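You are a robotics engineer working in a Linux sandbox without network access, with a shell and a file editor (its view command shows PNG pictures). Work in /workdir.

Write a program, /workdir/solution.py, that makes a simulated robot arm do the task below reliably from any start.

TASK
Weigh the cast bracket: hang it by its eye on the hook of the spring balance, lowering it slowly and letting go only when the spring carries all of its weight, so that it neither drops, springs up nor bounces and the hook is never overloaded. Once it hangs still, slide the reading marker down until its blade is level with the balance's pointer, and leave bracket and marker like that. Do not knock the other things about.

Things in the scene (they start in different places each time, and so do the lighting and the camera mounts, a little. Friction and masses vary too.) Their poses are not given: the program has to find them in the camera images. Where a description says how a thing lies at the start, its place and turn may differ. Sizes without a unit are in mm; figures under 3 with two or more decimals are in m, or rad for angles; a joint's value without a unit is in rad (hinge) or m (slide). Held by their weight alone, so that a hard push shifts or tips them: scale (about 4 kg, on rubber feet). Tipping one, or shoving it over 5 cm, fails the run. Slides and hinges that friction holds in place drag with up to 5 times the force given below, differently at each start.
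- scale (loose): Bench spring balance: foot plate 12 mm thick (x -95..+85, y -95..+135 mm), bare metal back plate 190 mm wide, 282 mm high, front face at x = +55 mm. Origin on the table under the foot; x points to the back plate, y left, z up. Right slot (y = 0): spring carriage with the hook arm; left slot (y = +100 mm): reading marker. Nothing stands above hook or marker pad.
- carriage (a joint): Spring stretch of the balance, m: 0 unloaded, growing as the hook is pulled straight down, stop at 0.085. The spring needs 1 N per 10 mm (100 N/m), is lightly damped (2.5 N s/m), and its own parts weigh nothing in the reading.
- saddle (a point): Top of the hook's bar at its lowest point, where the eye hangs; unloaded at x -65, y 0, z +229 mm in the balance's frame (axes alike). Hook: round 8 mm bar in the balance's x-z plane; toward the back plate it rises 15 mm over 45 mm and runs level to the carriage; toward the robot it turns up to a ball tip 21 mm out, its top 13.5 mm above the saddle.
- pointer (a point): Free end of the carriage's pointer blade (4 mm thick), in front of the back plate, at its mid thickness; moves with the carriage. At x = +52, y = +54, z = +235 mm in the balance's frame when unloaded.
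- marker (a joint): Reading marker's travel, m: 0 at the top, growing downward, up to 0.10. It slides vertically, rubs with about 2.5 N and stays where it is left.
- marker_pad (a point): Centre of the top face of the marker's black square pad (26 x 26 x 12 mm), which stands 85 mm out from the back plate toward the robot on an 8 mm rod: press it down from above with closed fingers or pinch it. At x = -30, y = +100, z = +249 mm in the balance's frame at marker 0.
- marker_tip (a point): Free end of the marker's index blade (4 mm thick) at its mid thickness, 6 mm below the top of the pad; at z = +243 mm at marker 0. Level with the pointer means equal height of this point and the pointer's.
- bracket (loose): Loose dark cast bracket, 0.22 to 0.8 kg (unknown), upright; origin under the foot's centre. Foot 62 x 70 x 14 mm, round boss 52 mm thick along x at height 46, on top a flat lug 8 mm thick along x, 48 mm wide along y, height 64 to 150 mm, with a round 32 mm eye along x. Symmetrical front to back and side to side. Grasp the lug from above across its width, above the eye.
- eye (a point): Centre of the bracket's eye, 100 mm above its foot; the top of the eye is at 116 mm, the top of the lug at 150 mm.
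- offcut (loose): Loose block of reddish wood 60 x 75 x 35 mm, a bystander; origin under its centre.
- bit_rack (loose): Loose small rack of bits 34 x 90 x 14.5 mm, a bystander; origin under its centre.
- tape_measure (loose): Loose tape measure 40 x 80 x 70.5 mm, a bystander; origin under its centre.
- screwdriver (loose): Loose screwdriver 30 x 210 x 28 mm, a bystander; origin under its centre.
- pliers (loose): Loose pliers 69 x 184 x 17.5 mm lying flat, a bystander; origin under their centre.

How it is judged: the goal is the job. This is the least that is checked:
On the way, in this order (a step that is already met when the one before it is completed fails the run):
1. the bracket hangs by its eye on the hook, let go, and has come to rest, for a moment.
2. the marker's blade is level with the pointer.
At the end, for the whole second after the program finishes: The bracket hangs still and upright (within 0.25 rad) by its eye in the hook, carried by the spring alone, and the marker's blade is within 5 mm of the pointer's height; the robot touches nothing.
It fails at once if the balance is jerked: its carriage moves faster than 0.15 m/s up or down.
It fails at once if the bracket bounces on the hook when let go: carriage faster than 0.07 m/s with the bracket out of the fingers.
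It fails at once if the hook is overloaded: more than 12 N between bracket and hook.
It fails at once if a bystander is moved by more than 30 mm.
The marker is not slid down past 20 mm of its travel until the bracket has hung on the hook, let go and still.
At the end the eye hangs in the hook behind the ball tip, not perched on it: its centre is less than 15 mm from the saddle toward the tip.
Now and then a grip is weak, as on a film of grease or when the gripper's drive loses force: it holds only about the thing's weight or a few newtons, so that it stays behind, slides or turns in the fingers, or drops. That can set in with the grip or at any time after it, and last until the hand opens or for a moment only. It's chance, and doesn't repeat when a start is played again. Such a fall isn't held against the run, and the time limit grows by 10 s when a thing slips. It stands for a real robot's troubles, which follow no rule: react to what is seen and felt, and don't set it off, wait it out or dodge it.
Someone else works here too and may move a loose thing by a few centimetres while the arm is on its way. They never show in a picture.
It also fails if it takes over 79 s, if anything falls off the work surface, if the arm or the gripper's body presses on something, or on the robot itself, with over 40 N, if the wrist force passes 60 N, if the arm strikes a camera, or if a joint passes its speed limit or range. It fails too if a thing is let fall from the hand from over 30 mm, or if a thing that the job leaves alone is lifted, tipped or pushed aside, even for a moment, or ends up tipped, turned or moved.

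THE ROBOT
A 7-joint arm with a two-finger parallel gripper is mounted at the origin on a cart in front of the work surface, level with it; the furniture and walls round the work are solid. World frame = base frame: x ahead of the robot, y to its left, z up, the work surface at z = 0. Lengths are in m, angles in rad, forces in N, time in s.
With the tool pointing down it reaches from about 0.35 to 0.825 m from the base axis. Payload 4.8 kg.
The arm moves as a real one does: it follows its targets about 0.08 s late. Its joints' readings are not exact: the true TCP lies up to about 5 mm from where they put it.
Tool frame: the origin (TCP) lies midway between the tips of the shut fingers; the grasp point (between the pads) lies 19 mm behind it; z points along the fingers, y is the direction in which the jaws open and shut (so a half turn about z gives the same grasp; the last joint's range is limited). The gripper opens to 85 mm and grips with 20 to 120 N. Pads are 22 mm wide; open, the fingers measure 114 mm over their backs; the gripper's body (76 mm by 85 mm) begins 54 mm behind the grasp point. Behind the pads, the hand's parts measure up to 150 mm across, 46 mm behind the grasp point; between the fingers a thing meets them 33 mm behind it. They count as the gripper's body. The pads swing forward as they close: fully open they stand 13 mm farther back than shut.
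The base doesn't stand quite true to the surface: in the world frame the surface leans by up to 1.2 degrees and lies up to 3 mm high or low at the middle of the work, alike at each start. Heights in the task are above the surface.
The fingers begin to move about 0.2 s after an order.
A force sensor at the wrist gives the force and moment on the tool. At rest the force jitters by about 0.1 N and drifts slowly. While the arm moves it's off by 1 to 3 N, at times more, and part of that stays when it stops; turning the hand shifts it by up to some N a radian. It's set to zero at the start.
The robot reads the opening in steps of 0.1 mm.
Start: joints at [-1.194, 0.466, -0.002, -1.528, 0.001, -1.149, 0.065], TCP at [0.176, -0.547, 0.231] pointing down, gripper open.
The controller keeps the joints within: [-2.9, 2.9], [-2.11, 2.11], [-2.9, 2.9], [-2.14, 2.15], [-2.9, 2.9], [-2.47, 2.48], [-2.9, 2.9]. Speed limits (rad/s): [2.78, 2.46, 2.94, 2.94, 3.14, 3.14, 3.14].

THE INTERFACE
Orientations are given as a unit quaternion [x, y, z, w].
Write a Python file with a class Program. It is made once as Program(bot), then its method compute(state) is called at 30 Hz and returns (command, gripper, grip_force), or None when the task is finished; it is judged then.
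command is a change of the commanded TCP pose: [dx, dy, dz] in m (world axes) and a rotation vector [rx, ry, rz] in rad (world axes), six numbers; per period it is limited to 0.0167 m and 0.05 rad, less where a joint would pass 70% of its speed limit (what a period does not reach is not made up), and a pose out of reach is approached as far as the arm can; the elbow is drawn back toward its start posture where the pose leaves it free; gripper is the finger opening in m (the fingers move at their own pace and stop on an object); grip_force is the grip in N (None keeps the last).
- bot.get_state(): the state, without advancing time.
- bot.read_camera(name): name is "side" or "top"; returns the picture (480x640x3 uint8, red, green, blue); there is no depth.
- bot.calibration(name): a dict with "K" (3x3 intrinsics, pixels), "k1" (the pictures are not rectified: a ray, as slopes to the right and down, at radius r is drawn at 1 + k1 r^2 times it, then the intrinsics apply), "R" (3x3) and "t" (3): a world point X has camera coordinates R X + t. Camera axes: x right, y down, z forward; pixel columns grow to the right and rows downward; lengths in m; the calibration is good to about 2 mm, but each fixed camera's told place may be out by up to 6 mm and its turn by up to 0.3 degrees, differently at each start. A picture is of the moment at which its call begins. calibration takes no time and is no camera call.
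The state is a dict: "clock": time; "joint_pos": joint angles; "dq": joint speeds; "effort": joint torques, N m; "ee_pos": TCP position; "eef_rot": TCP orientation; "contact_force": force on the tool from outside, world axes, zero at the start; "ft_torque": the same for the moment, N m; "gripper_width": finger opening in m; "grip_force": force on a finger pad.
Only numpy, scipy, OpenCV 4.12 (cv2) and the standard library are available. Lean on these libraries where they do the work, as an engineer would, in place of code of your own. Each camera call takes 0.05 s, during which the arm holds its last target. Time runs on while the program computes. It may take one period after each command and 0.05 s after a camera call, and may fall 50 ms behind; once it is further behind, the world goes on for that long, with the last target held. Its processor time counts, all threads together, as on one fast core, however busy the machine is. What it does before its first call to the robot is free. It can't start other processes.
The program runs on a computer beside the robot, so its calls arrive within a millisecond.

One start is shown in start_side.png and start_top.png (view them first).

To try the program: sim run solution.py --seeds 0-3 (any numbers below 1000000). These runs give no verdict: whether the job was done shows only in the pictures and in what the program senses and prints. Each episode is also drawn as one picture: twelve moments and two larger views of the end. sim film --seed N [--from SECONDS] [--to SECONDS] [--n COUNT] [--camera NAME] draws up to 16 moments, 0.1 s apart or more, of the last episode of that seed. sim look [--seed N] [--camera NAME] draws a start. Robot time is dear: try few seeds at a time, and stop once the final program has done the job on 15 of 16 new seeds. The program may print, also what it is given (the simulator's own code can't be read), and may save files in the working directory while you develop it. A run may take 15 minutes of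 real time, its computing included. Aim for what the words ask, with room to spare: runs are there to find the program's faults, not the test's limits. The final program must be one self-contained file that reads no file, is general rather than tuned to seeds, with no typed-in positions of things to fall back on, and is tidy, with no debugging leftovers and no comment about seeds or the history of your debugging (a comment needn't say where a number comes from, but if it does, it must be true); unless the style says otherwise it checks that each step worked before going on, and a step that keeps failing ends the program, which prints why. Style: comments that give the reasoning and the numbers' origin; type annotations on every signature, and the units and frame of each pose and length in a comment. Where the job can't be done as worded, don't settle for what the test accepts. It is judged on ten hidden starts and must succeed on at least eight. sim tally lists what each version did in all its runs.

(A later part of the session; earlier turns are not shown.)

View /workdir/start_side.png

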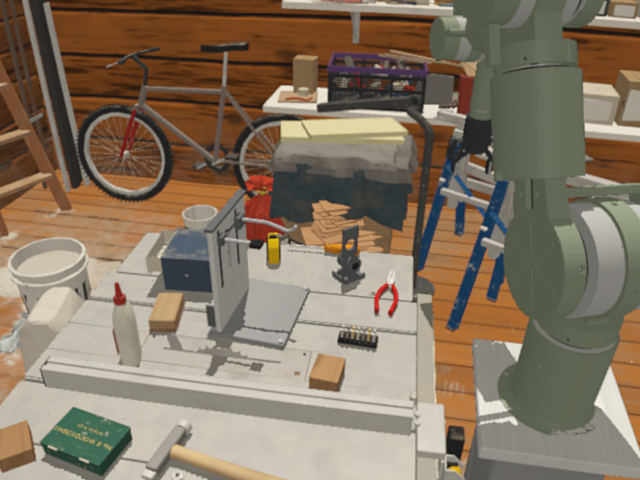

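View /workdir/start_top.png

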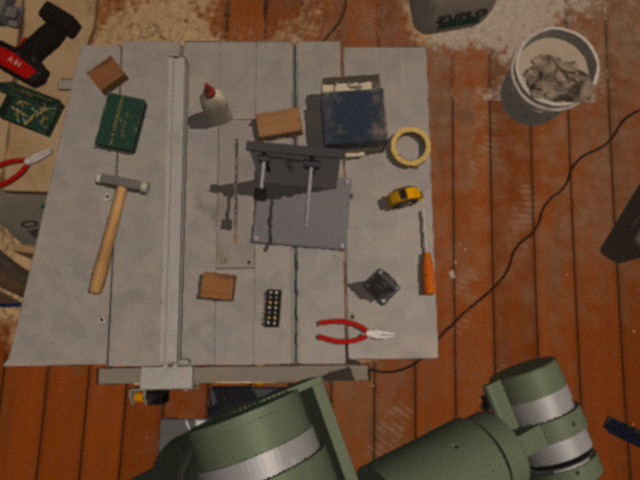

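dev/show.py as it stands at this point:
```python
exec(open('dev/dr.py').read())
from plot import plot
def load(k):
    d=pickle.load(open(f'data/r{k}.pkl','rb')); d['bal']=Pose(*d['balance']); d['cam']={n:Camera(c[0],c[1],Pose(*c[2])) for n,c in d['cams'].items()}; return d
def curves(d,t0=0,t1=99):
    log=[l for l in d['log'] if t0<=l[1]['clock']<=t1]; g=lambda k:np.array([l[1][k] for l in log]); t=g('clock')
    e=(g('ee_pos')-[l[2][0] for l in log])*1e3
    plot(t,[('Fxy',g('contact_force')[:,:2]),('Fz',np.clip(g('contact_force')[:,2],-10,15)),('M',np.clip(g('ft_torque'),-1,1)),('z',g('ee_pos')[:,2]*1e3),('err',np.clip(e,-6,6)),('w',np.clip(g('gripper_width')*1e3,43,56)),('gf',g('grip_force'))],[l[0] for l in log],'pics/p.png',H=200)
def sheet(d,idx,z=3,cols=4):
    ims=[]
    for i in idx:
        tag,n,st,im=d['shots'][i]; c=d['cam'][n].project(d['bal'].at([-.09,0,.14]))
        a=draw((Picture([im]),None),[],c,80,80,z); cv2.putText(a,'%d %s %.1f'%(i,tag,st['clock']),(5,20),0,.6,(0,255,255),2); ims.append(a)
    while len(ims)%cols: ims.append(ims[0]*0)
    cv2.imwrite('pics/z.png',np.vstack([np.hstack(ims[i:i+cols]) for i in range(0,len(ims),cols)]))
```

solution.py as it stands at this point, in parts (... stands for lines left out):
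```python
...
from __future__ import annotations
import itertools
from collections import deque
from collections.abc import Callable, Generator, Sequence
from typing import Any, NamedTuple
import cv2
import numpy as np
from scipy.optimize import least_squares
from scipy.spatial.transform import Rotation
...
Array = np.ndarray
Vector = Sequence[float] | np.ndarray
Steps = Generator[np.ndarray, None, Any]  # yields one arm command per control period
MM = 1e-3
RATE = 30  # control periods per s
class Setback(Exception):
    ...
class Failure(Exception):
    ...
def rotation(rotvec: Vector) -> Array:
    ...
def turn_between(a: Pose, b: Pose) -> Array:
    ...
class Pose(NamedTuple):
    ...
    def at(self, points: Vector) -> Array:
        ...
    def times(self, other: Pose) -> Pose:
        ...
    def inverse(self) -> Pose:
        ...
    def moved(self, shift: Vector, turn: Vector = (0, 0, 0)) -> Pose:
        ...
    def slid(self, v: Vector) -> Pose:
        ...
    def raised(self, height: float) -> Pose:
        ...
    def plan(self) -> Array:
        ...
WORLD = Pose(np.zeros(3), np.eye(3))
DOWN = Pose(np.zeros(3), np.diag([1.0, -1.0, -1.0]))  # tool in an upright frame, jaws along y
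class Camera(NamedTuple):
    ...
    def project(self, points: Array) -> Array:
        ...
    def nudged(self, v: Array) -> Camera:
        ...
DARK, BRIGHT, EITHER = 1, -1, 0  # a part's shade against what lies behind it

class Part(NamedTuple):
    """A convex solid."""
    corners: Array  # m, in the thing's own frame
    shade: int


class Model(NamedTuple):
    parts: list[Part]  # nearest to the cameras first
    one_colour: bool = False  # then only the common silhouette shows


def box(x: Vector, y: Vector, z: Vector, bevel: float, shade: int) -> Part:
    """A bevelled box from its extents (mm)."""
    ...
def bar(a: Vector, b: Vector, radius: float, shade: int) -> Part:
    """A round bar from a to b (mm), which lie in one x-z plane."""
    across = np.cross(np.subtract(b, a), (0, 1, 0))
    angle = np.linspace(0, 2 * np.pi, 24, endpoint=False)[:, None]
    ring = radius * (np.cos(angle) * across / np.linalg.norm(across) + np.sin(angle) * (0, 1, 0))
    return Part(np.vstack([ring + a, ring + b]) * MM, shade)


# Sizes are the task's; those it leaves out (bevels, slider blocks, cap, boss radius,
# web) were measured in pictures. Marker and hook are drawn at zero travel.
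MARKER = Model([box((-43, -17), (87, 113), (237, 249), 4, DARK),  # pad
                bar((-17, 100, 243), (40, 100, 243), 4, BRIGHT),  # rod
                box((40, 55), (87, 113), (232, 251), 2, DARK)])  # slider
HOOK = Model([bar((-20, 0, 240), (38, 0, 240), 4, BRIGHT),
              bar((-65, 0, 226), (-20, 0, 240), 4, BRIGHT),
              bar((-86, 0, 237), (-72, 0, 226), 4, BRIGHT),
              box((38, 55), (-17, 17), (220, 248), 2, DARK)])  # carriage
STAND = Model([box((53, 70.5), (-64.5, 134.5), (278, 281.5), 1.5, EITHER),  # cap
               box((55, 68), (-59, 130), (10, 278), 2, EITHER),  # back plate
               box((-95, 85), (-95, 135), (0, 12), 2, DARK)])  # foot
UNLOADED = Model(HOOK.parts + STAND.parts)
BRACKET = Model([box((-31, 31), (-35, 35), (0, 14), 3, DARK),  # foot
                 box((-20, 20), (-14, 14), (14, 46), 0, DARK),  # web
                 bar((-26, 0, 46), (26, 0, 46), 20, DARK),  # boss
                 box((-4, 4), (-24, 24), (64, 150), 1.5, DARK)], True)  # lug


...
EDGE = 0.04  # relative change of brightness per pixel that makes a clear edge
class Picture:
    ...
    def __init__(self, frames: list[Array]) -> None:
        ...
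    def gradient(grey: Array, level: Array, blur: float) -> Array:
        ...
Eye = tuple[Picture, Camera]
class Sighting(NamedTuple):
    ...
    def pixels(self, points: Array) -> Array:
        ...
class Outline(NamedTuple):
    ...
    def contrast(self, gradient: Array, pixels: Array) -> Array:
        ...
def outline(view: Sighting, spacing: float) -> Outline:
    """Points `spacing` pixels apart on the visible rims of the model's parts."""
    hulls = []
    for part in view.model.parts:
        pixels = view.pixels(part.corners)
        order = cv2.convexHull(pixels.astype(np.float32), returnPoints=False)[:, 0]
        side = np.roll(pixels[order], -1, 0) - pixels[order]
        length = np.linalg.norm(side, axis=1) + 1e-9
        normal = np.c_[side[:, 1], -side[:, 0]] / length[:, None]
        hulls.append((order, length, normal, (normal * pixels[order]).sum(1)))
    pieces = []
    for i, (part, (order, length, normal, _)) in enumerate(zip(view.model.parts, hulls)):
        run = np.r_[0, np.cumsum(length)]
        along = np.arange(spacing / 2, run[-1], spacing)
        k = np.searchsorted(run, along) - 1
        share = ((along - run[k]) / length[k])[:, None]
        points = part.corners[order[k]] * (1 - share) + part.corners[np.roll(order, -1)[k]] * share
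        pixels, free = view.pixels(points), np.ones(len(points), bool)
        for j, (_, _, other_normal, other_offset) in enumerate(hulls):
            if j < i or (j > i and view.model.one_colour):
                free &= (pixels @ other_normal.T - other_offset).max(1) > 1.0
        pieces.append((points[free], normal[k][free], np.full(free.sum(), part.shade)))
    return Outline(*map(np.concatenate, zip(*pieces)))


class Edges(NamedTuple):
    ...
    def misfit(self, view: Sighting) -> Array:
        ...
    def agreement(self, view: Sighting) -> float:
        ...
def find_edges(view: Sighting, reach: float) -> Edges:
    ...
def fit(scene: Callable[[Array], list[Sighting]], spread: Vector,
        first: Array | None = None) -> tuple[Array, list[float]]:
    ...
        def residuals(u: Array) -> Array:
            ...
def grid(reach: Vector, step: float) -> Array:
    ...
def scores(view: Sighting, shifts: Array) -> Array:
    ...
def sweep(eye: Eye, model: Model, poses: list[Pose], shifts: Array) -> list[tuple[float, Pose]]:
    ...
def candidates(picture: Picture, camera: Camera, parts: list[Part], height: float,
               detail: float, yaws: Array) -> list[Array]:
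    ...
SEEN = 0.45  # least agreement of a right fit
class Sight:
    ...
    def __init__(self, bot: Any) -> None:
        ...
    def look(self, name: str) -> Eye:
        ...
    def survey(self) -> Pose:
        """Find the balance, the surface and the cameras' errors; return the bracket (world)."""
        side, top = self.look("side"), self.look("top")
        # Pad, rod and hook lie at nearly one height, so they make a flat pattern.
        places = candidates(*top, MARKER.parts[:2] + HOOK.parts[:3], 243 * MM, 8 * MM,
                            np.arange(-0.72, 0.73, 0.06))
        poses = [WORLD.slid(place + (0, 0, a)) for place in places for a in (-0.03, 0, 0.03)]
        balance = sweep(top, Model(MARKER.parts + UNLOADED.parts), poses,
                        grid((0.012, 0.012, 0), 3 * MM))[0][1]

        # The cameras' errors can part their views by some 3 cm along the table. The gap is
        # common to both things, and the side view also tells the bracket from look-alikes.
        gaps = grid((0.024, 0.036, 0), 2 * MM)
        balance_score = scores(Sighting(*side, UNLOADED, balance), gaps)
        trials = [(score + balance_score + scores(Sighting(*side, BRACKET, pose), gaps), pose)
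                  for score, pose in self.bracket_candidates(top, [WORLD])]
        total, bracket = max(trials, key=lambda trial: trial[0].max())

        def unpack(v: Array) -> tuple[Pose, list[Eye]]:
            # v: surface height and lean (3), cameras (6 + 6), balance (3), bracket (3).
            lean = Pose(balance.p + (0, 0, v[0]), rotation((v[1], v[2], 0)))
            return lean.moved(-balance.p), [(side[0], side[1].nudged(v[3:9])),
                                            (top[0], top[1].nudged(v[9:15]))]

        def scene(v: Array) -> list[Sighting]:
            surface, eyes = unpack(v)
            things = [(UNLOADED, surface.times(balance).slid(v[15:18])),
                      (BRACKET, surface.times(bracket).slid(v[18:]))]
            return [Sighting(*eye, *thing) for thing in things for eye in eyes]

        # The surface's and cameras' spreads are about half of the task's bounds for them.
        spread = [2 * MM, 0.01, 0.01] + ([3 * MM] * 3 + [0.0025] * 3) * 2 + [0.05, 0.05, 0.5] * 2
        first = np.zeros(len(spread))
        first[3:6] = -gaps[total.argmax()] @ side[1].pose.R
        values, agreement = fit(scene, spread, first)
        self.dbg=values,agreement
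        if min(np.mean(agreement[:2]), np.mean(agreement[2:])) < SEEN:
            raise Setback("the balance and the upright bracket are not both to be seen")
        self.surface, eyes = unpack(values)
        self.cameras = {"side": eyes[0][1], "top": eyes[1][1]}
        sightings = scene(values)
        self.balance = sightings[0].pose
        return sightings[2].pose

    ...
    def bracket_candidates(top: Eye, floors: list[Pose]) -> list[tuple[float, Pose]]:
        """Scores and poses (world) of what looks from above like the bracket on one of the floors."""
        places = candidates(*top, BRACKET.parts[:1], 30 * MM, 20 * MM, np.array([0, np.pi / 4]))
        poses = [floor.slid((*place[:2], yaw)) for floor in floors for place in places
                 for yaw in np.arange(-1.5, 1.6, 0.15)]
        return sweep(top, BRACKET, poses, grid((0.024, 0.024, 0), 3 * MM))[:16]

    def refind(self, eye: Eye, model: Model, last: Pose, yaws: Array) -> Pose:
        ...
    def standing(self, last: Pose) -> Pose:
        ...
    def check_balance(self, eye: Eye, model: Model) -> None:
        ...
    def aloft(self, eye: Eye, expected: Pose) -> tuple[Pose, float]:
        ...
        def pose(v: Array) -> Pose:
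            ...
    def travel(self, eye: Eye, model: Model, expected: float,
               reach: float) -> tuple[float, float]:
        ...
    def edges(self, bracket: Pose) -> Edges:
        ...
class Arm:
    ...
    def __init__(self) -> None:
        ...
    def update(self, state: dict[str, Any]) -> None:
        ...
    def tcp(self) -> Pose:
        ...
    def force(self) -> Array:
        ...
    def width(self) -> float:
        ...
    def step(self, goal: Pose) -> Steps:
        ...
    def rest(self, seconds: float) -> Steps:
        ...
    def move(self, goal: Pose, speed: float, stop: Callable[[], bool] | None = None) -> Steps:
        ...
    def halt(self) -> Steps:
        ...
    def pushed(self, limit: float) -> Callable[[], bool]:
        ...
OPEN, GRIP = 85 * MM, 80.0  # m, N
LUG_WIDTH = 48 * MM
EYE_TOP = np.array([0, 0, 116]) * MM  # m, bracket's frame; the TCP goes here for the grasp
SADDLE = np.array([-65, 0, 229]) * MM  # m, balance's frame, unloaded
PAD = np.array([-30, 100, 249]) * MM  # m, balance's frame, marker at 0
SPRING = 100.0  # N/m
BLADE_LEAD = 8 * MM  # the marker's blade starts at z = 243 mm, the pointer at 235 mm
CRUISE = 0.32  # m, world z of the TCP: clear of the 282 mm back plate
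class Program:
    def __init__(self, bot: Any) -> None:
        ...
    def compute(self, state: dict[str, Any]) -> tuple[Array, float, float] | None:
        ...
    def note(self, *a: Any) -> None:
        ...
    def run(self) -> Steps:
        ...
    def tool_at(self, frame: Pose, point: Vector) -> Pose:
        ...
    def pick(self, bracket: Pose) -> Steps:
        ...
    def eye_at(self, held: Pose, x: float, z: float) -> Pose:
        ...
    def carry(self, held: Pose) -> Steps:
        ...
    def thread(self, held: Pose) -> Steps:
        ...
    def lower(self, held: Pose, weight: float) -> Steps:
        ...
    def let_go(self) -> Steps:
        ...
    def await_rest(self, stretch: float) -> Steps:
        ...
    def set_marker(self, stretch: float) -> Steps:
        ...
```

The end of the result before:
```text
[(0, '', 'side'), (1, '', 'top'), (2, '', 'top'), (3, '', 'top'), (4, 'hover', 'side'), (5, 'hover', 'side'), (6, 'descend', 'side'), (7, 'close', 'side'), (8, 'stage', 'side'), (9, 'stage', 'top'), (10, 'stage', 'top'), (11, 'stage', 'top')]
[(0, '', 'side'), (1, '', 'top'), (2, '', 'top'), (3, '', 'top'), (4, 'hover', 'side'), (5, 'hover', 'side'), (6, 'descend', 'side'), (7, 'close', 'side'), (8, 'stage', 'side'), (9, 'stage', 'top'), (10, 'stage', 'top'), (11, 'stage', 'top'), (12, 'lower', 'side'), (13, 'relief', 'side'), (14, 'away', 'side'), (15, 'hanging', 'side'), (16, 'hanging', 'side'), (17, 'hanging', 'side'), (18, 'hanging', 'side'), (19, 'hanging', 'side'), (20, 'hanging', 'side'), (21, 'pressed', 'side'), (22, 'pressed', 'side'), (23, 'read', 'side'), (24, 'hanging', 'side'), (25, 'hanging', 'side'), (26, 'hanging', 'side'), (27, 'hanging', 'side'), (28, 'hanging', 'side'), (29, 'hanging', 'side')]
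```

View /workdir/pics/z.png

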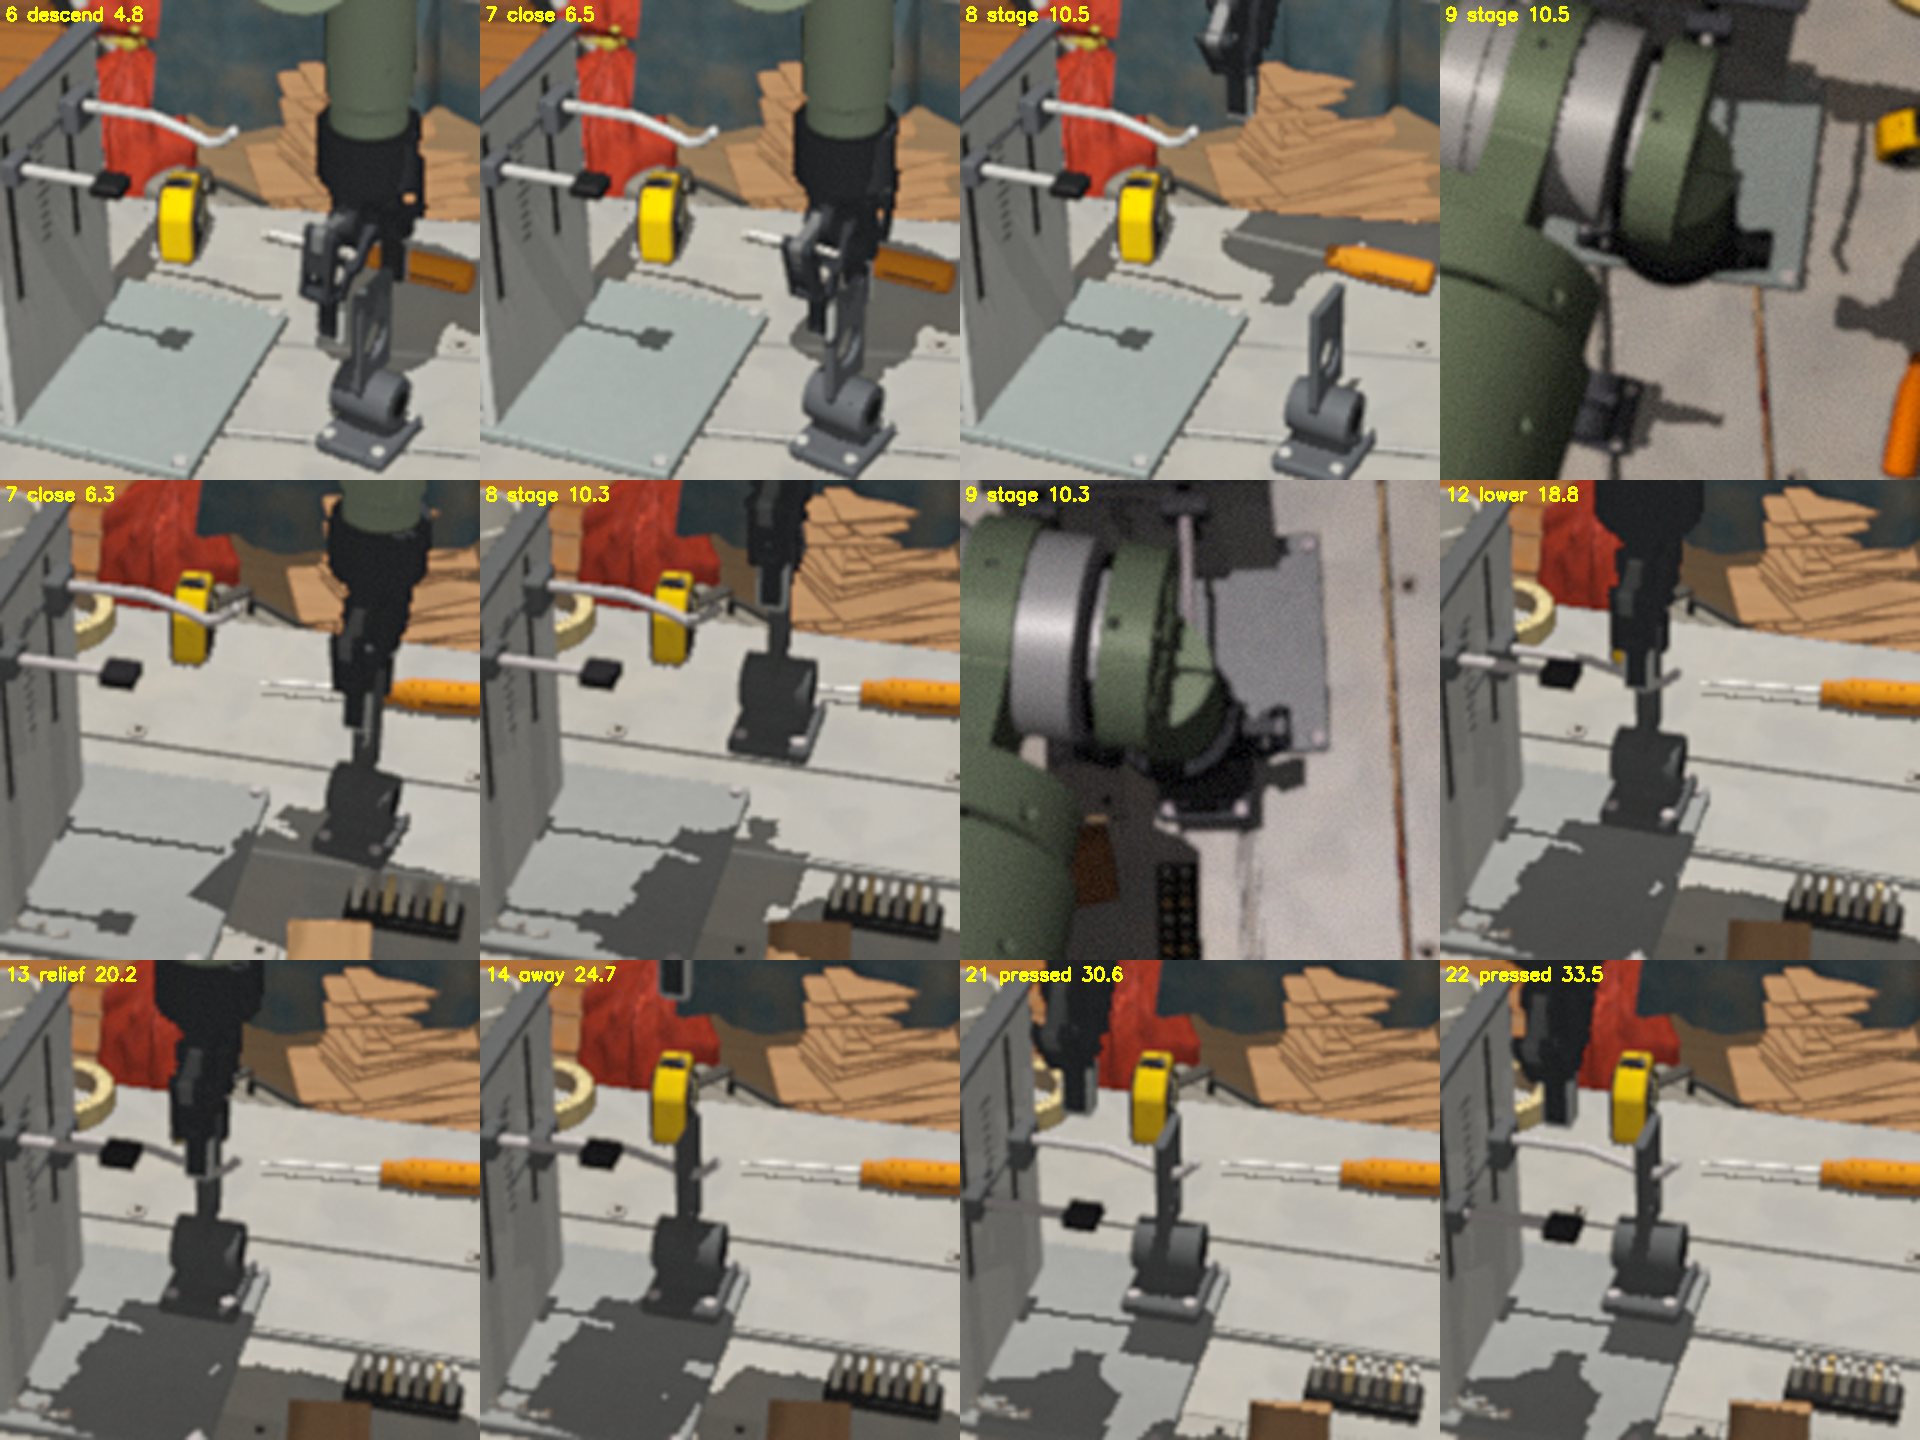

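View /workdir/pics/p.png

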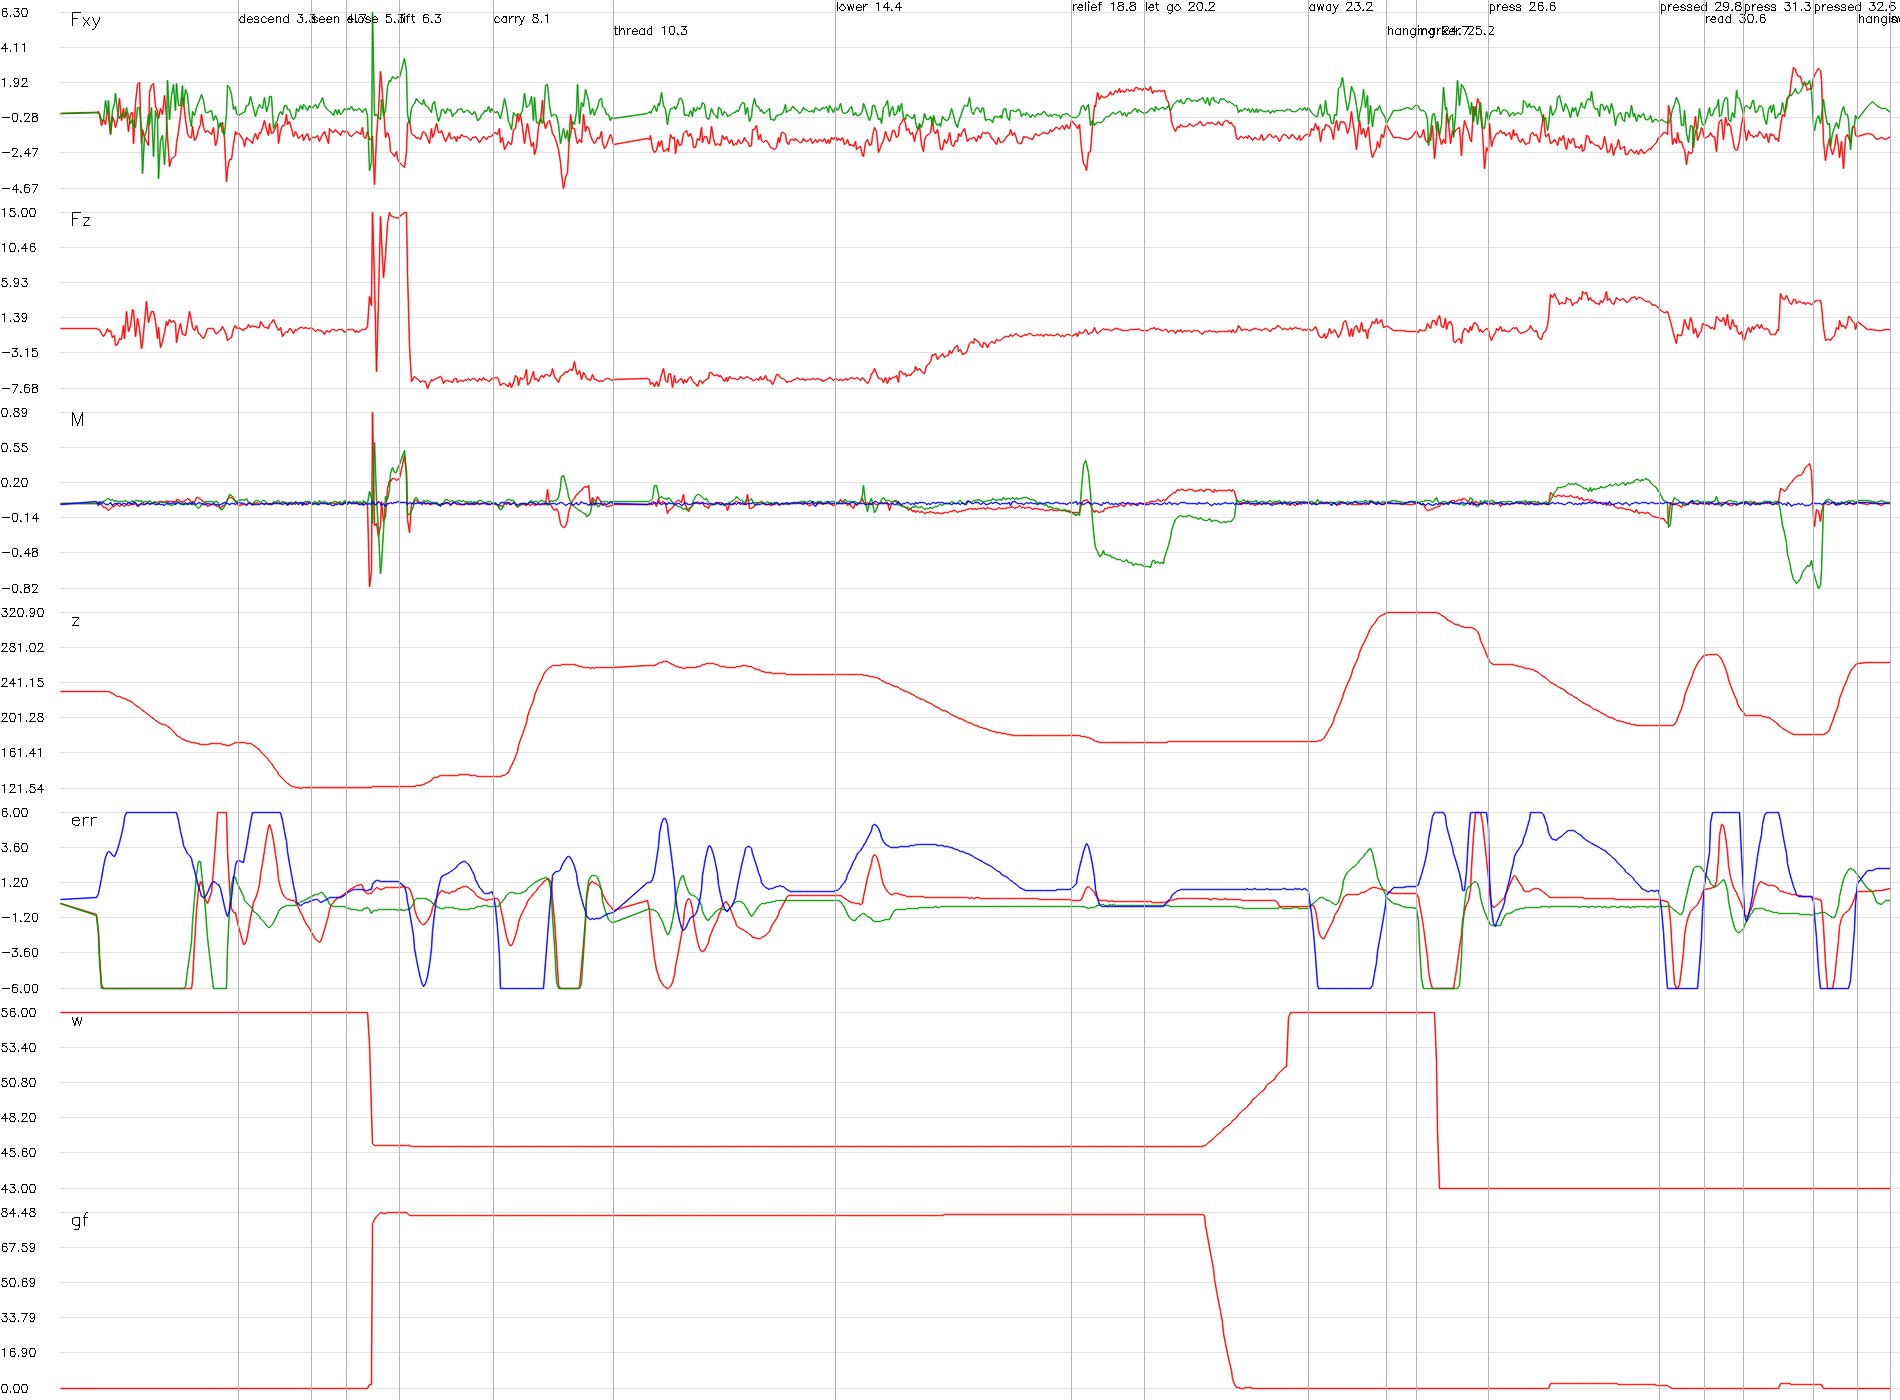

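```bash
cd /workdir; python3 - <<'E'
exec(open('dev/show.py').read())
d=load(2); curves(d,4,11)
ims=[]
for k,i in ((2,5),(2,6),(2,7),(3,5),(3,6)):
    d=load(k); tag,n,st,im=d['shots'][i]; T=Pose(st['ee_pos'],Rotation.from_quat(st['eef_rot']).as_matrix())
    e=(Picture([(255*(im/255)**.6)]),d['cam'][n]); c=e[1].project(T.at([0,0,-.07]))
    w=st['gripper_width']*500
    M=Model([box((-11,11),(s*w,s*(w+8)),(-50,-13 if w>40 else -3),0,DARK) for s in(1,-1)]+[box((-38,38),(-1,1),(-150,-73),0,DARK)])
    ims.append(draw(e,[(M,T)],c,32,60,6))
cv2.imwrite('pics/z.png',np.hstack(ims))
E
```

View /workdir/pics/z.png

View /workdir/pics/p.png

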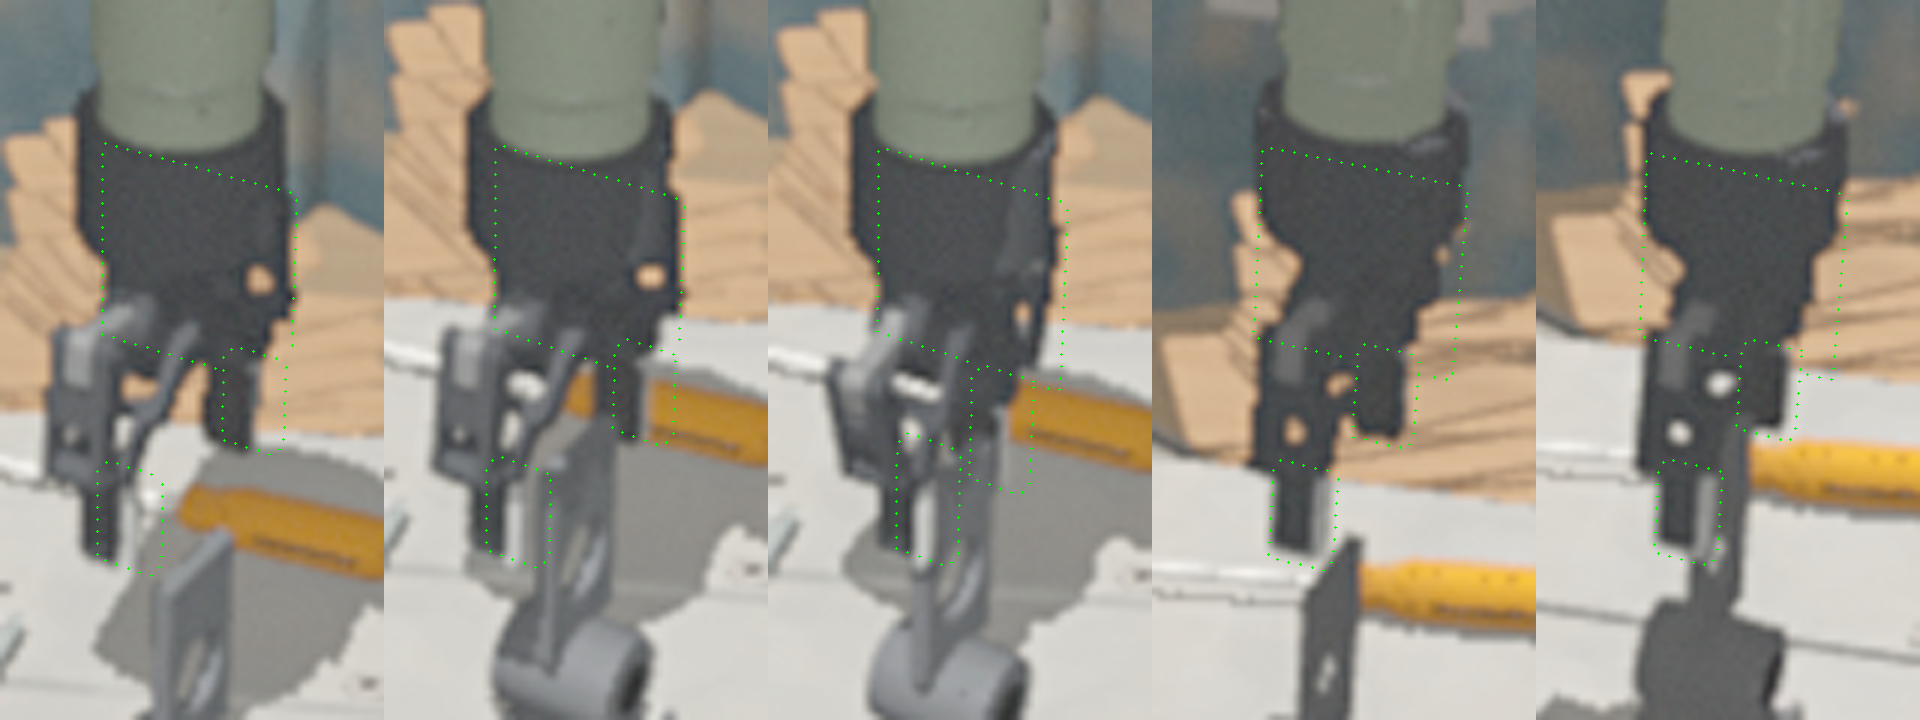

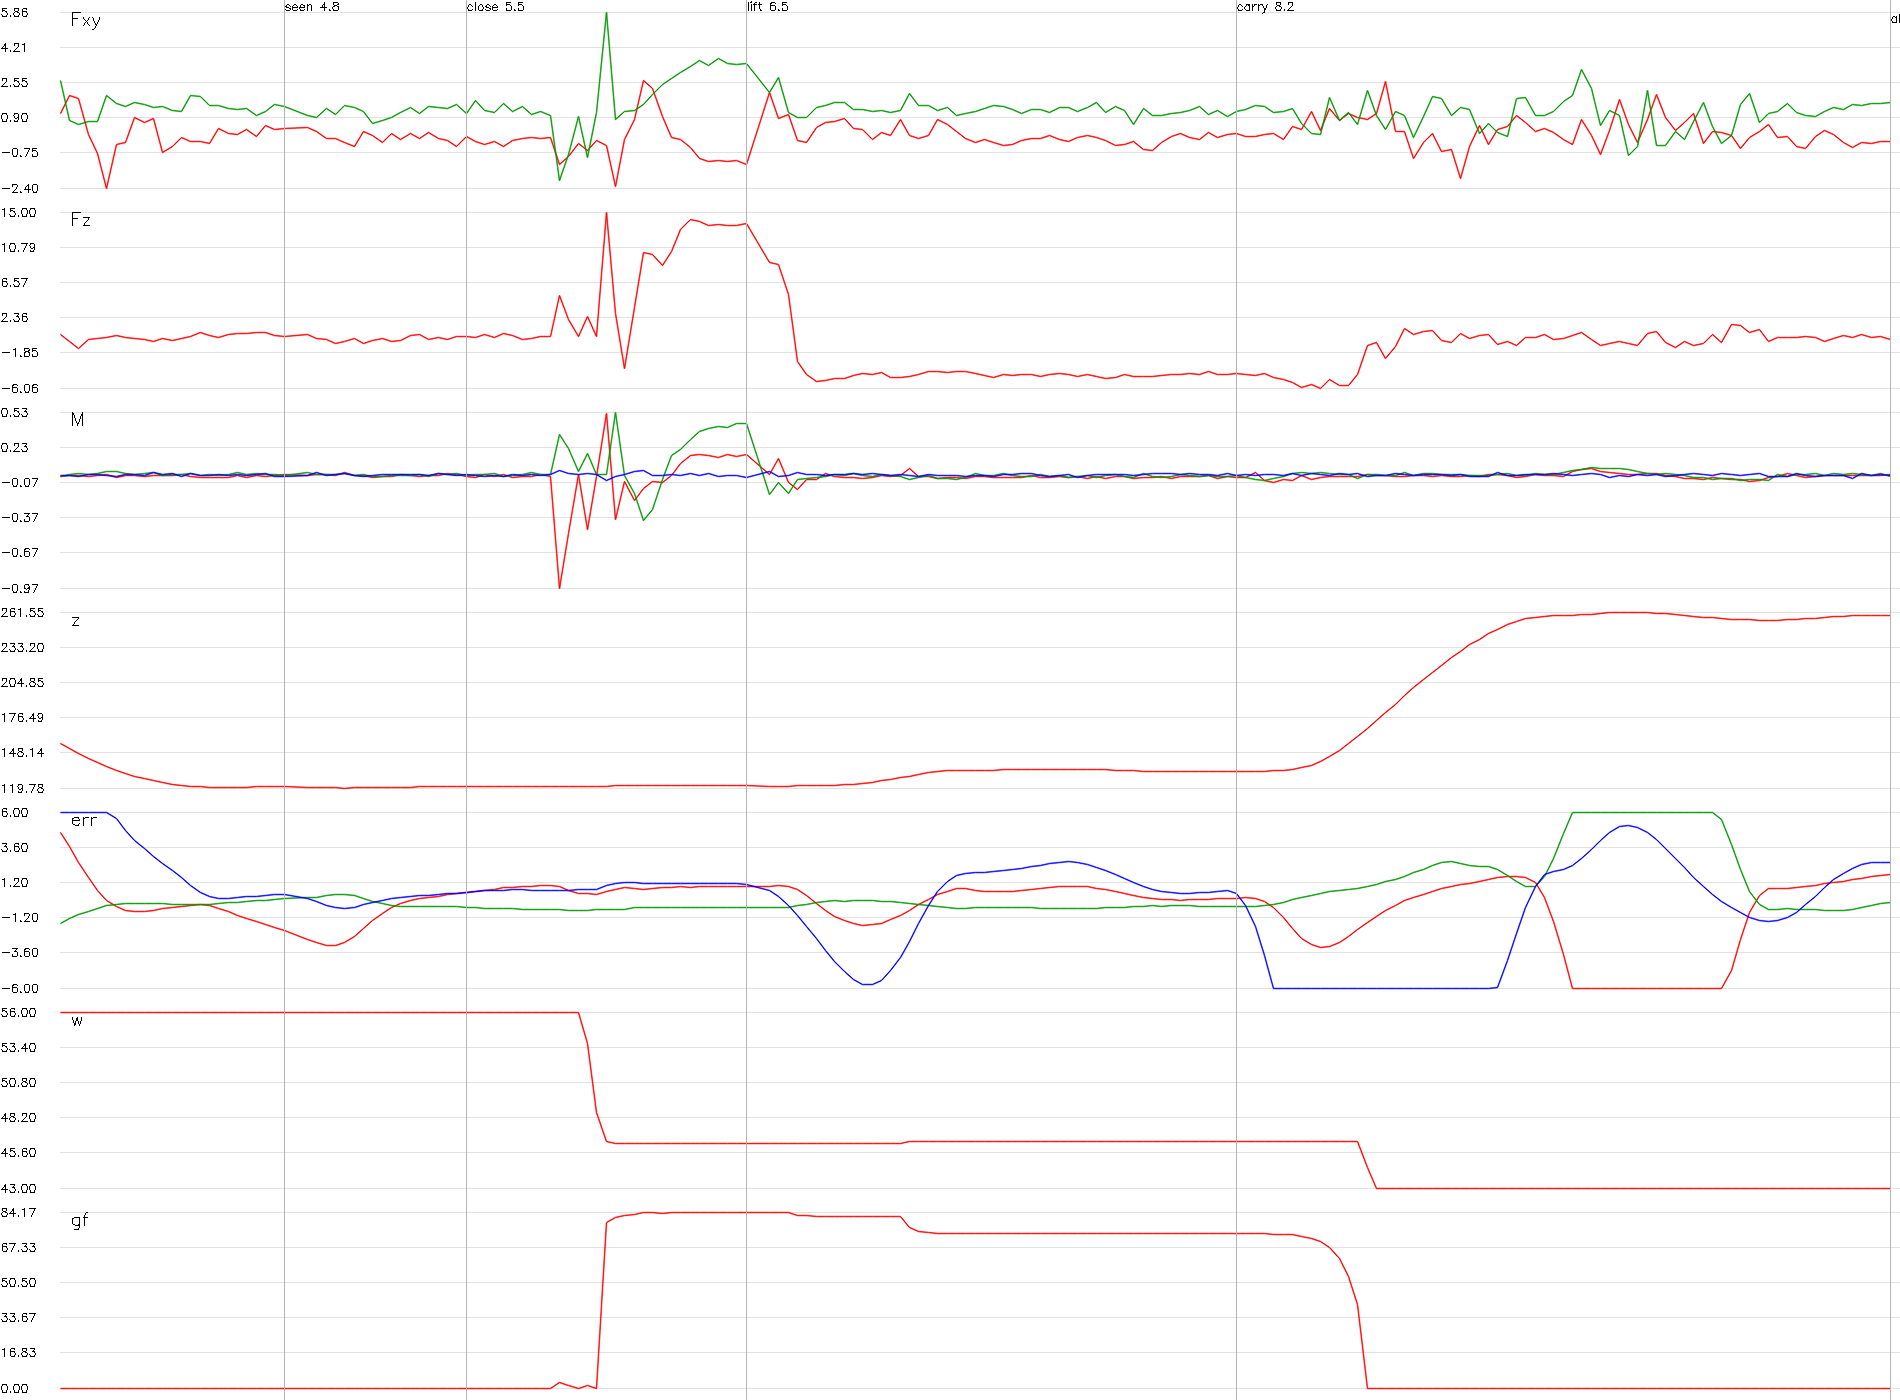

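```bash
cd /workdir; python3 - <<'E'
s=open('solution.py').read()
a=s.index("class Model(NamedTuple)"); b=s.index("def box(")
s=s[:a]+'Model = list[Part]  # nearest to the cameras first; parts of one shade merge where they overlap\n\n\n'+s[b:]
s=s.replace("view.model.parts","view.model").replace("(j > i and view.model.one_colour)","(j > i and view.model[j].shade == part.shade != EITHER)")
s=s.replace("MARKER.parts","MARKER").replace("HOOK.parts","HOOK").replace("STAND.parts","STAND").replace("UNLOADED.parts","UNLOADED").replace("BRACKET.parts","BRACKET")
s=s.replace("Model(MARKER + UNLOADED)","MARKER + UNLOADED").replace("Model(HOOK + STAND)","HOOK + STAND").replace("Model([","[").replace("DARK)])  #","DARK)]  #").replace("DARK)], True)","DARK)]")
import re
s=s.replace("\n                bar((-17","\n          bar((-17").replace("\n                box((40","\n          box((40").replace("\n              bar(","\n        bar(").replace("\n              box((38","\n        box((38").replace("\n               box(","\n         box(").replace("\n                 box(","\n           box(").replace("\n                 bar(","\n           bar(")
open('solution.py','w').write(s)
E
sed -n '/^# Sizes/,/^# ---/p' solution.py
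cat > dev/hand.py <<'E'
exec(open('dev/show.py').read())
H=dict(ar=31,az=-163,br=38,bz1=-115,fx=9,fy0=49,fy1=57,fz=-13,kx=14,ky0=52,ky1=72,kz0=-85,kz1=-48,mx=19)
def hand(h):
    g=type('G',(),h)
    return [bar((0,0,-200),(0,0,g.az),g.ar,BRIGHT),bar((0,0,g.az),(0,0,g.bz1),g.br,DARK),box((-g.mx,g.mx),(-45,45),(-125,-65),2,DARK)]+[p for s in (1,-1) for p in (box((-g.fx,g.fx),(s*g.fy0,s*g.fy1),(-60,g.fz),1,DARK),box((-g.kx,g.kx),(s*g.ky0,s*g.ky1),(g.kz0,g.kz1),4,DARK))]
def tcp(st): return Pose(st['ee_pos'],Rotation.from_quat(st['eef_rot']).as_matrix())
def locate(e,M,T):
    r=sweep(e,M,[T],grid((.018,.024,0),.002))[0][1]
    v,a=fit(lambda v:[Sighting(*e,M,r.moved((v[0],v[1],0)))],(.01,.01)); return r.moved((*v,0)),a[0]
if __name__=='__main__':
  ims=[]
  for k,i in ((2,4),(2,5),(2,6),(3,5),(3,6)):
    d=load(k); tag,n,st,im=d['shots'][i]; T=tcp(st)
    e=(Picture([im]),d['cam'][n]); c=e[1].project(T.at([0,0,-.09])); M=hand(H)
    P,a=locate(e,M,T); print(k,i,T.inverse().at(P.p)*1e3,a)
    ims.append(draw((Picture([(255*(im/255)**.6)]),e[1]),[(M,P)],c,32,60,6))
  cv2.imwrite('pics/z.png',np.hstack(ims))
E
python3 dev/hand.py
```

View /workdir/pics/z.png

```text
# Sizes are the task's; those it leaves out (bevels, slider blocks, cap, boss radius,
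# web) were measured in pictures. Marker and hook are drawn at zero travel.
MARKER = [box((-43, -17), (87, 113), (237, 249), 4, DARK),  # pad
          bar((-17, 100, 243), (40, 100, 243), 4, BRIGHT),  # rod
          box((40, 55), (87, 113), (232, 251), 2, DARK)]  # slider
HOOK = [bar((-20, 0, 240), (38, 0, 240), 4, BRIGHT),
        bar((-65, 0, 226), (-20, 0, 240), 4, BRIGHT),
        bar((-86, 0, 237), (-72, 0, 226), 4, BRIGHT),
        box((38, 55), (-17, 17), (220, 248), 2, DARK)]  # carriage
STAND = [box((53, 70.5), (-64.5, 134.5), (278, 281.5), 1.5, EITHER),  # cap
         box((55, 68), (-59, 130), (10, 278), 2, EITHER),  # back plate
         box((-95, 85), (-95, 135), (0, 12), 2, DARK)]  # foot
UNLOADED = HOOK + STAND
BRACKET = [box((-31, 31), (-35, 35), (0, 14), 3, DARK),  # foot
           box((-20, 20), (-14, 14), (14, 46), 0, DARK),  # web
           bar((-26, 0, 46), (26, 0, 46), 20, DARK),  # boss
           box((-4, 4), (-24, 24), (64, 150), 1.5, DARK)]  # lug


# ------------------------------------------------------------------------- sight
2 4 [14.7 14.1  0. ] 0.5107913669064749
2 5 [16.6 13.4  0. ] 0.47058823529411764
2 6 [15.4 12.1  0. ] 0.43283582089552236
3 5 [ 8.7 25.1  0. ] 0.52
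3 6 [ 8.9 22.4  0. ] 0.5702479338842975
```

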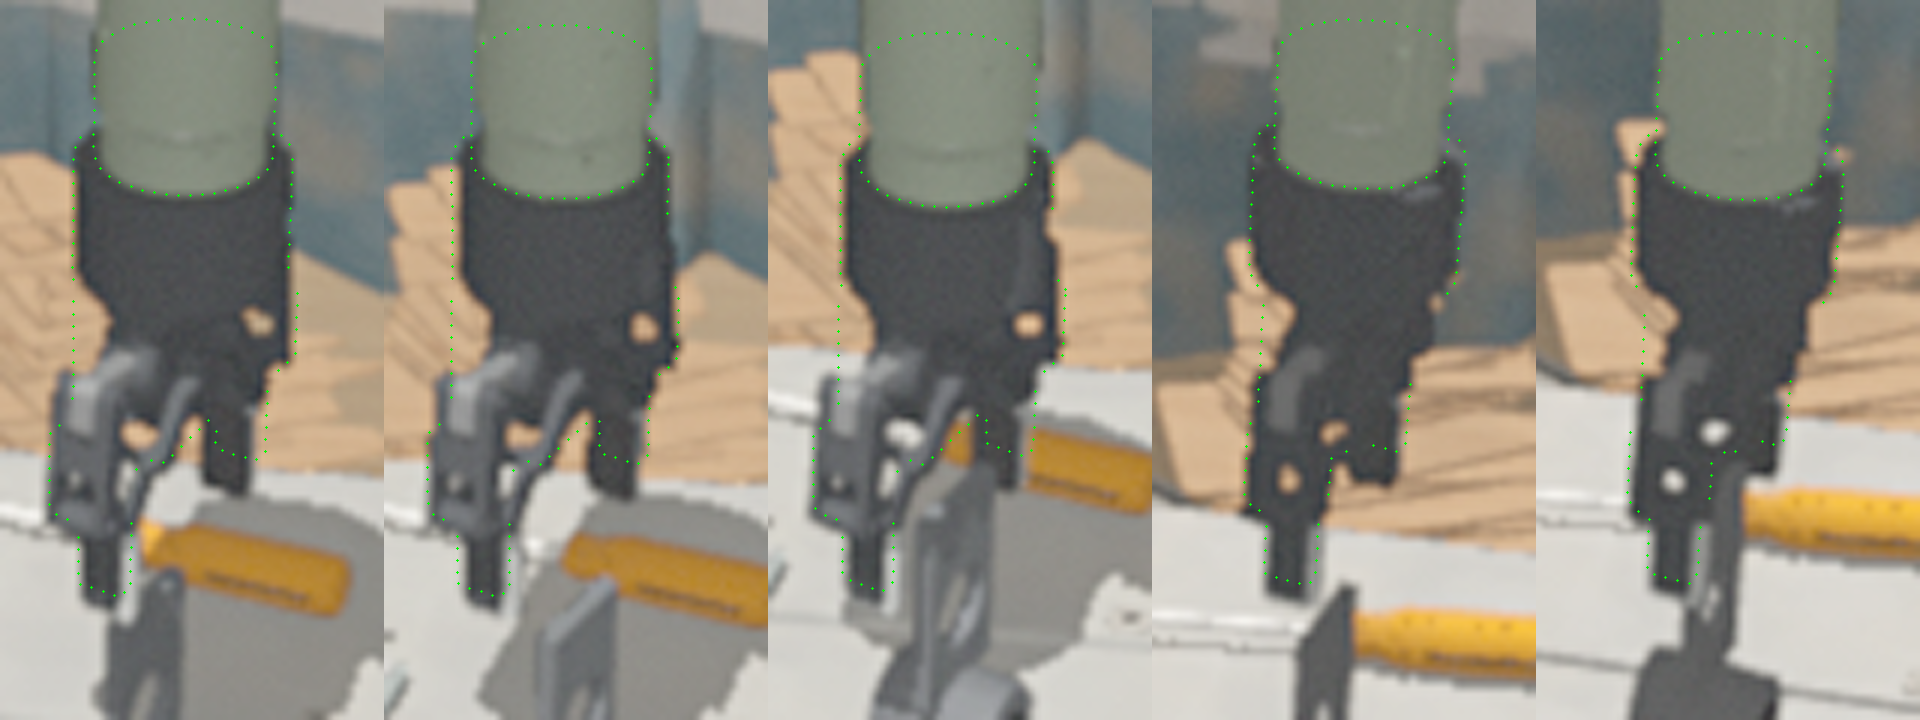

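```bash
cd /workdir; sed -i 's/^H=dict.*/H=dict(ar=30,az=-178,br=37,bz1=-138,fx=7,fy0=49,fy1=55,fz=-20,kx=14,ky0=50,ky1=70,kz0=-100,kz1=-60,mx=19)/; s/(-45,45),(-125,-65)/(-42,42),(-140,-85)/; s/(-60,g.fz)/(-70,g.fz)/; s/bar((0,0,-200)/bar((0,0,-215)/' dev/hand.py; python3 dev/hand.py
```

View /workdir/pics/z.png

```text
2 4 [  1.5 -12.3  -0. ] 0.5419354838709678
2 5 [  2.  -12.2   0. ] 0.4868421052631579
2 6 [  2.1 -11.9   0. ] 0.4931506849315068
3 5 [-0.3 -5.8  0. ] 0.624113475177305
3 6 [ 0.3 -5.1  0. ] 0.6439393939393939
```

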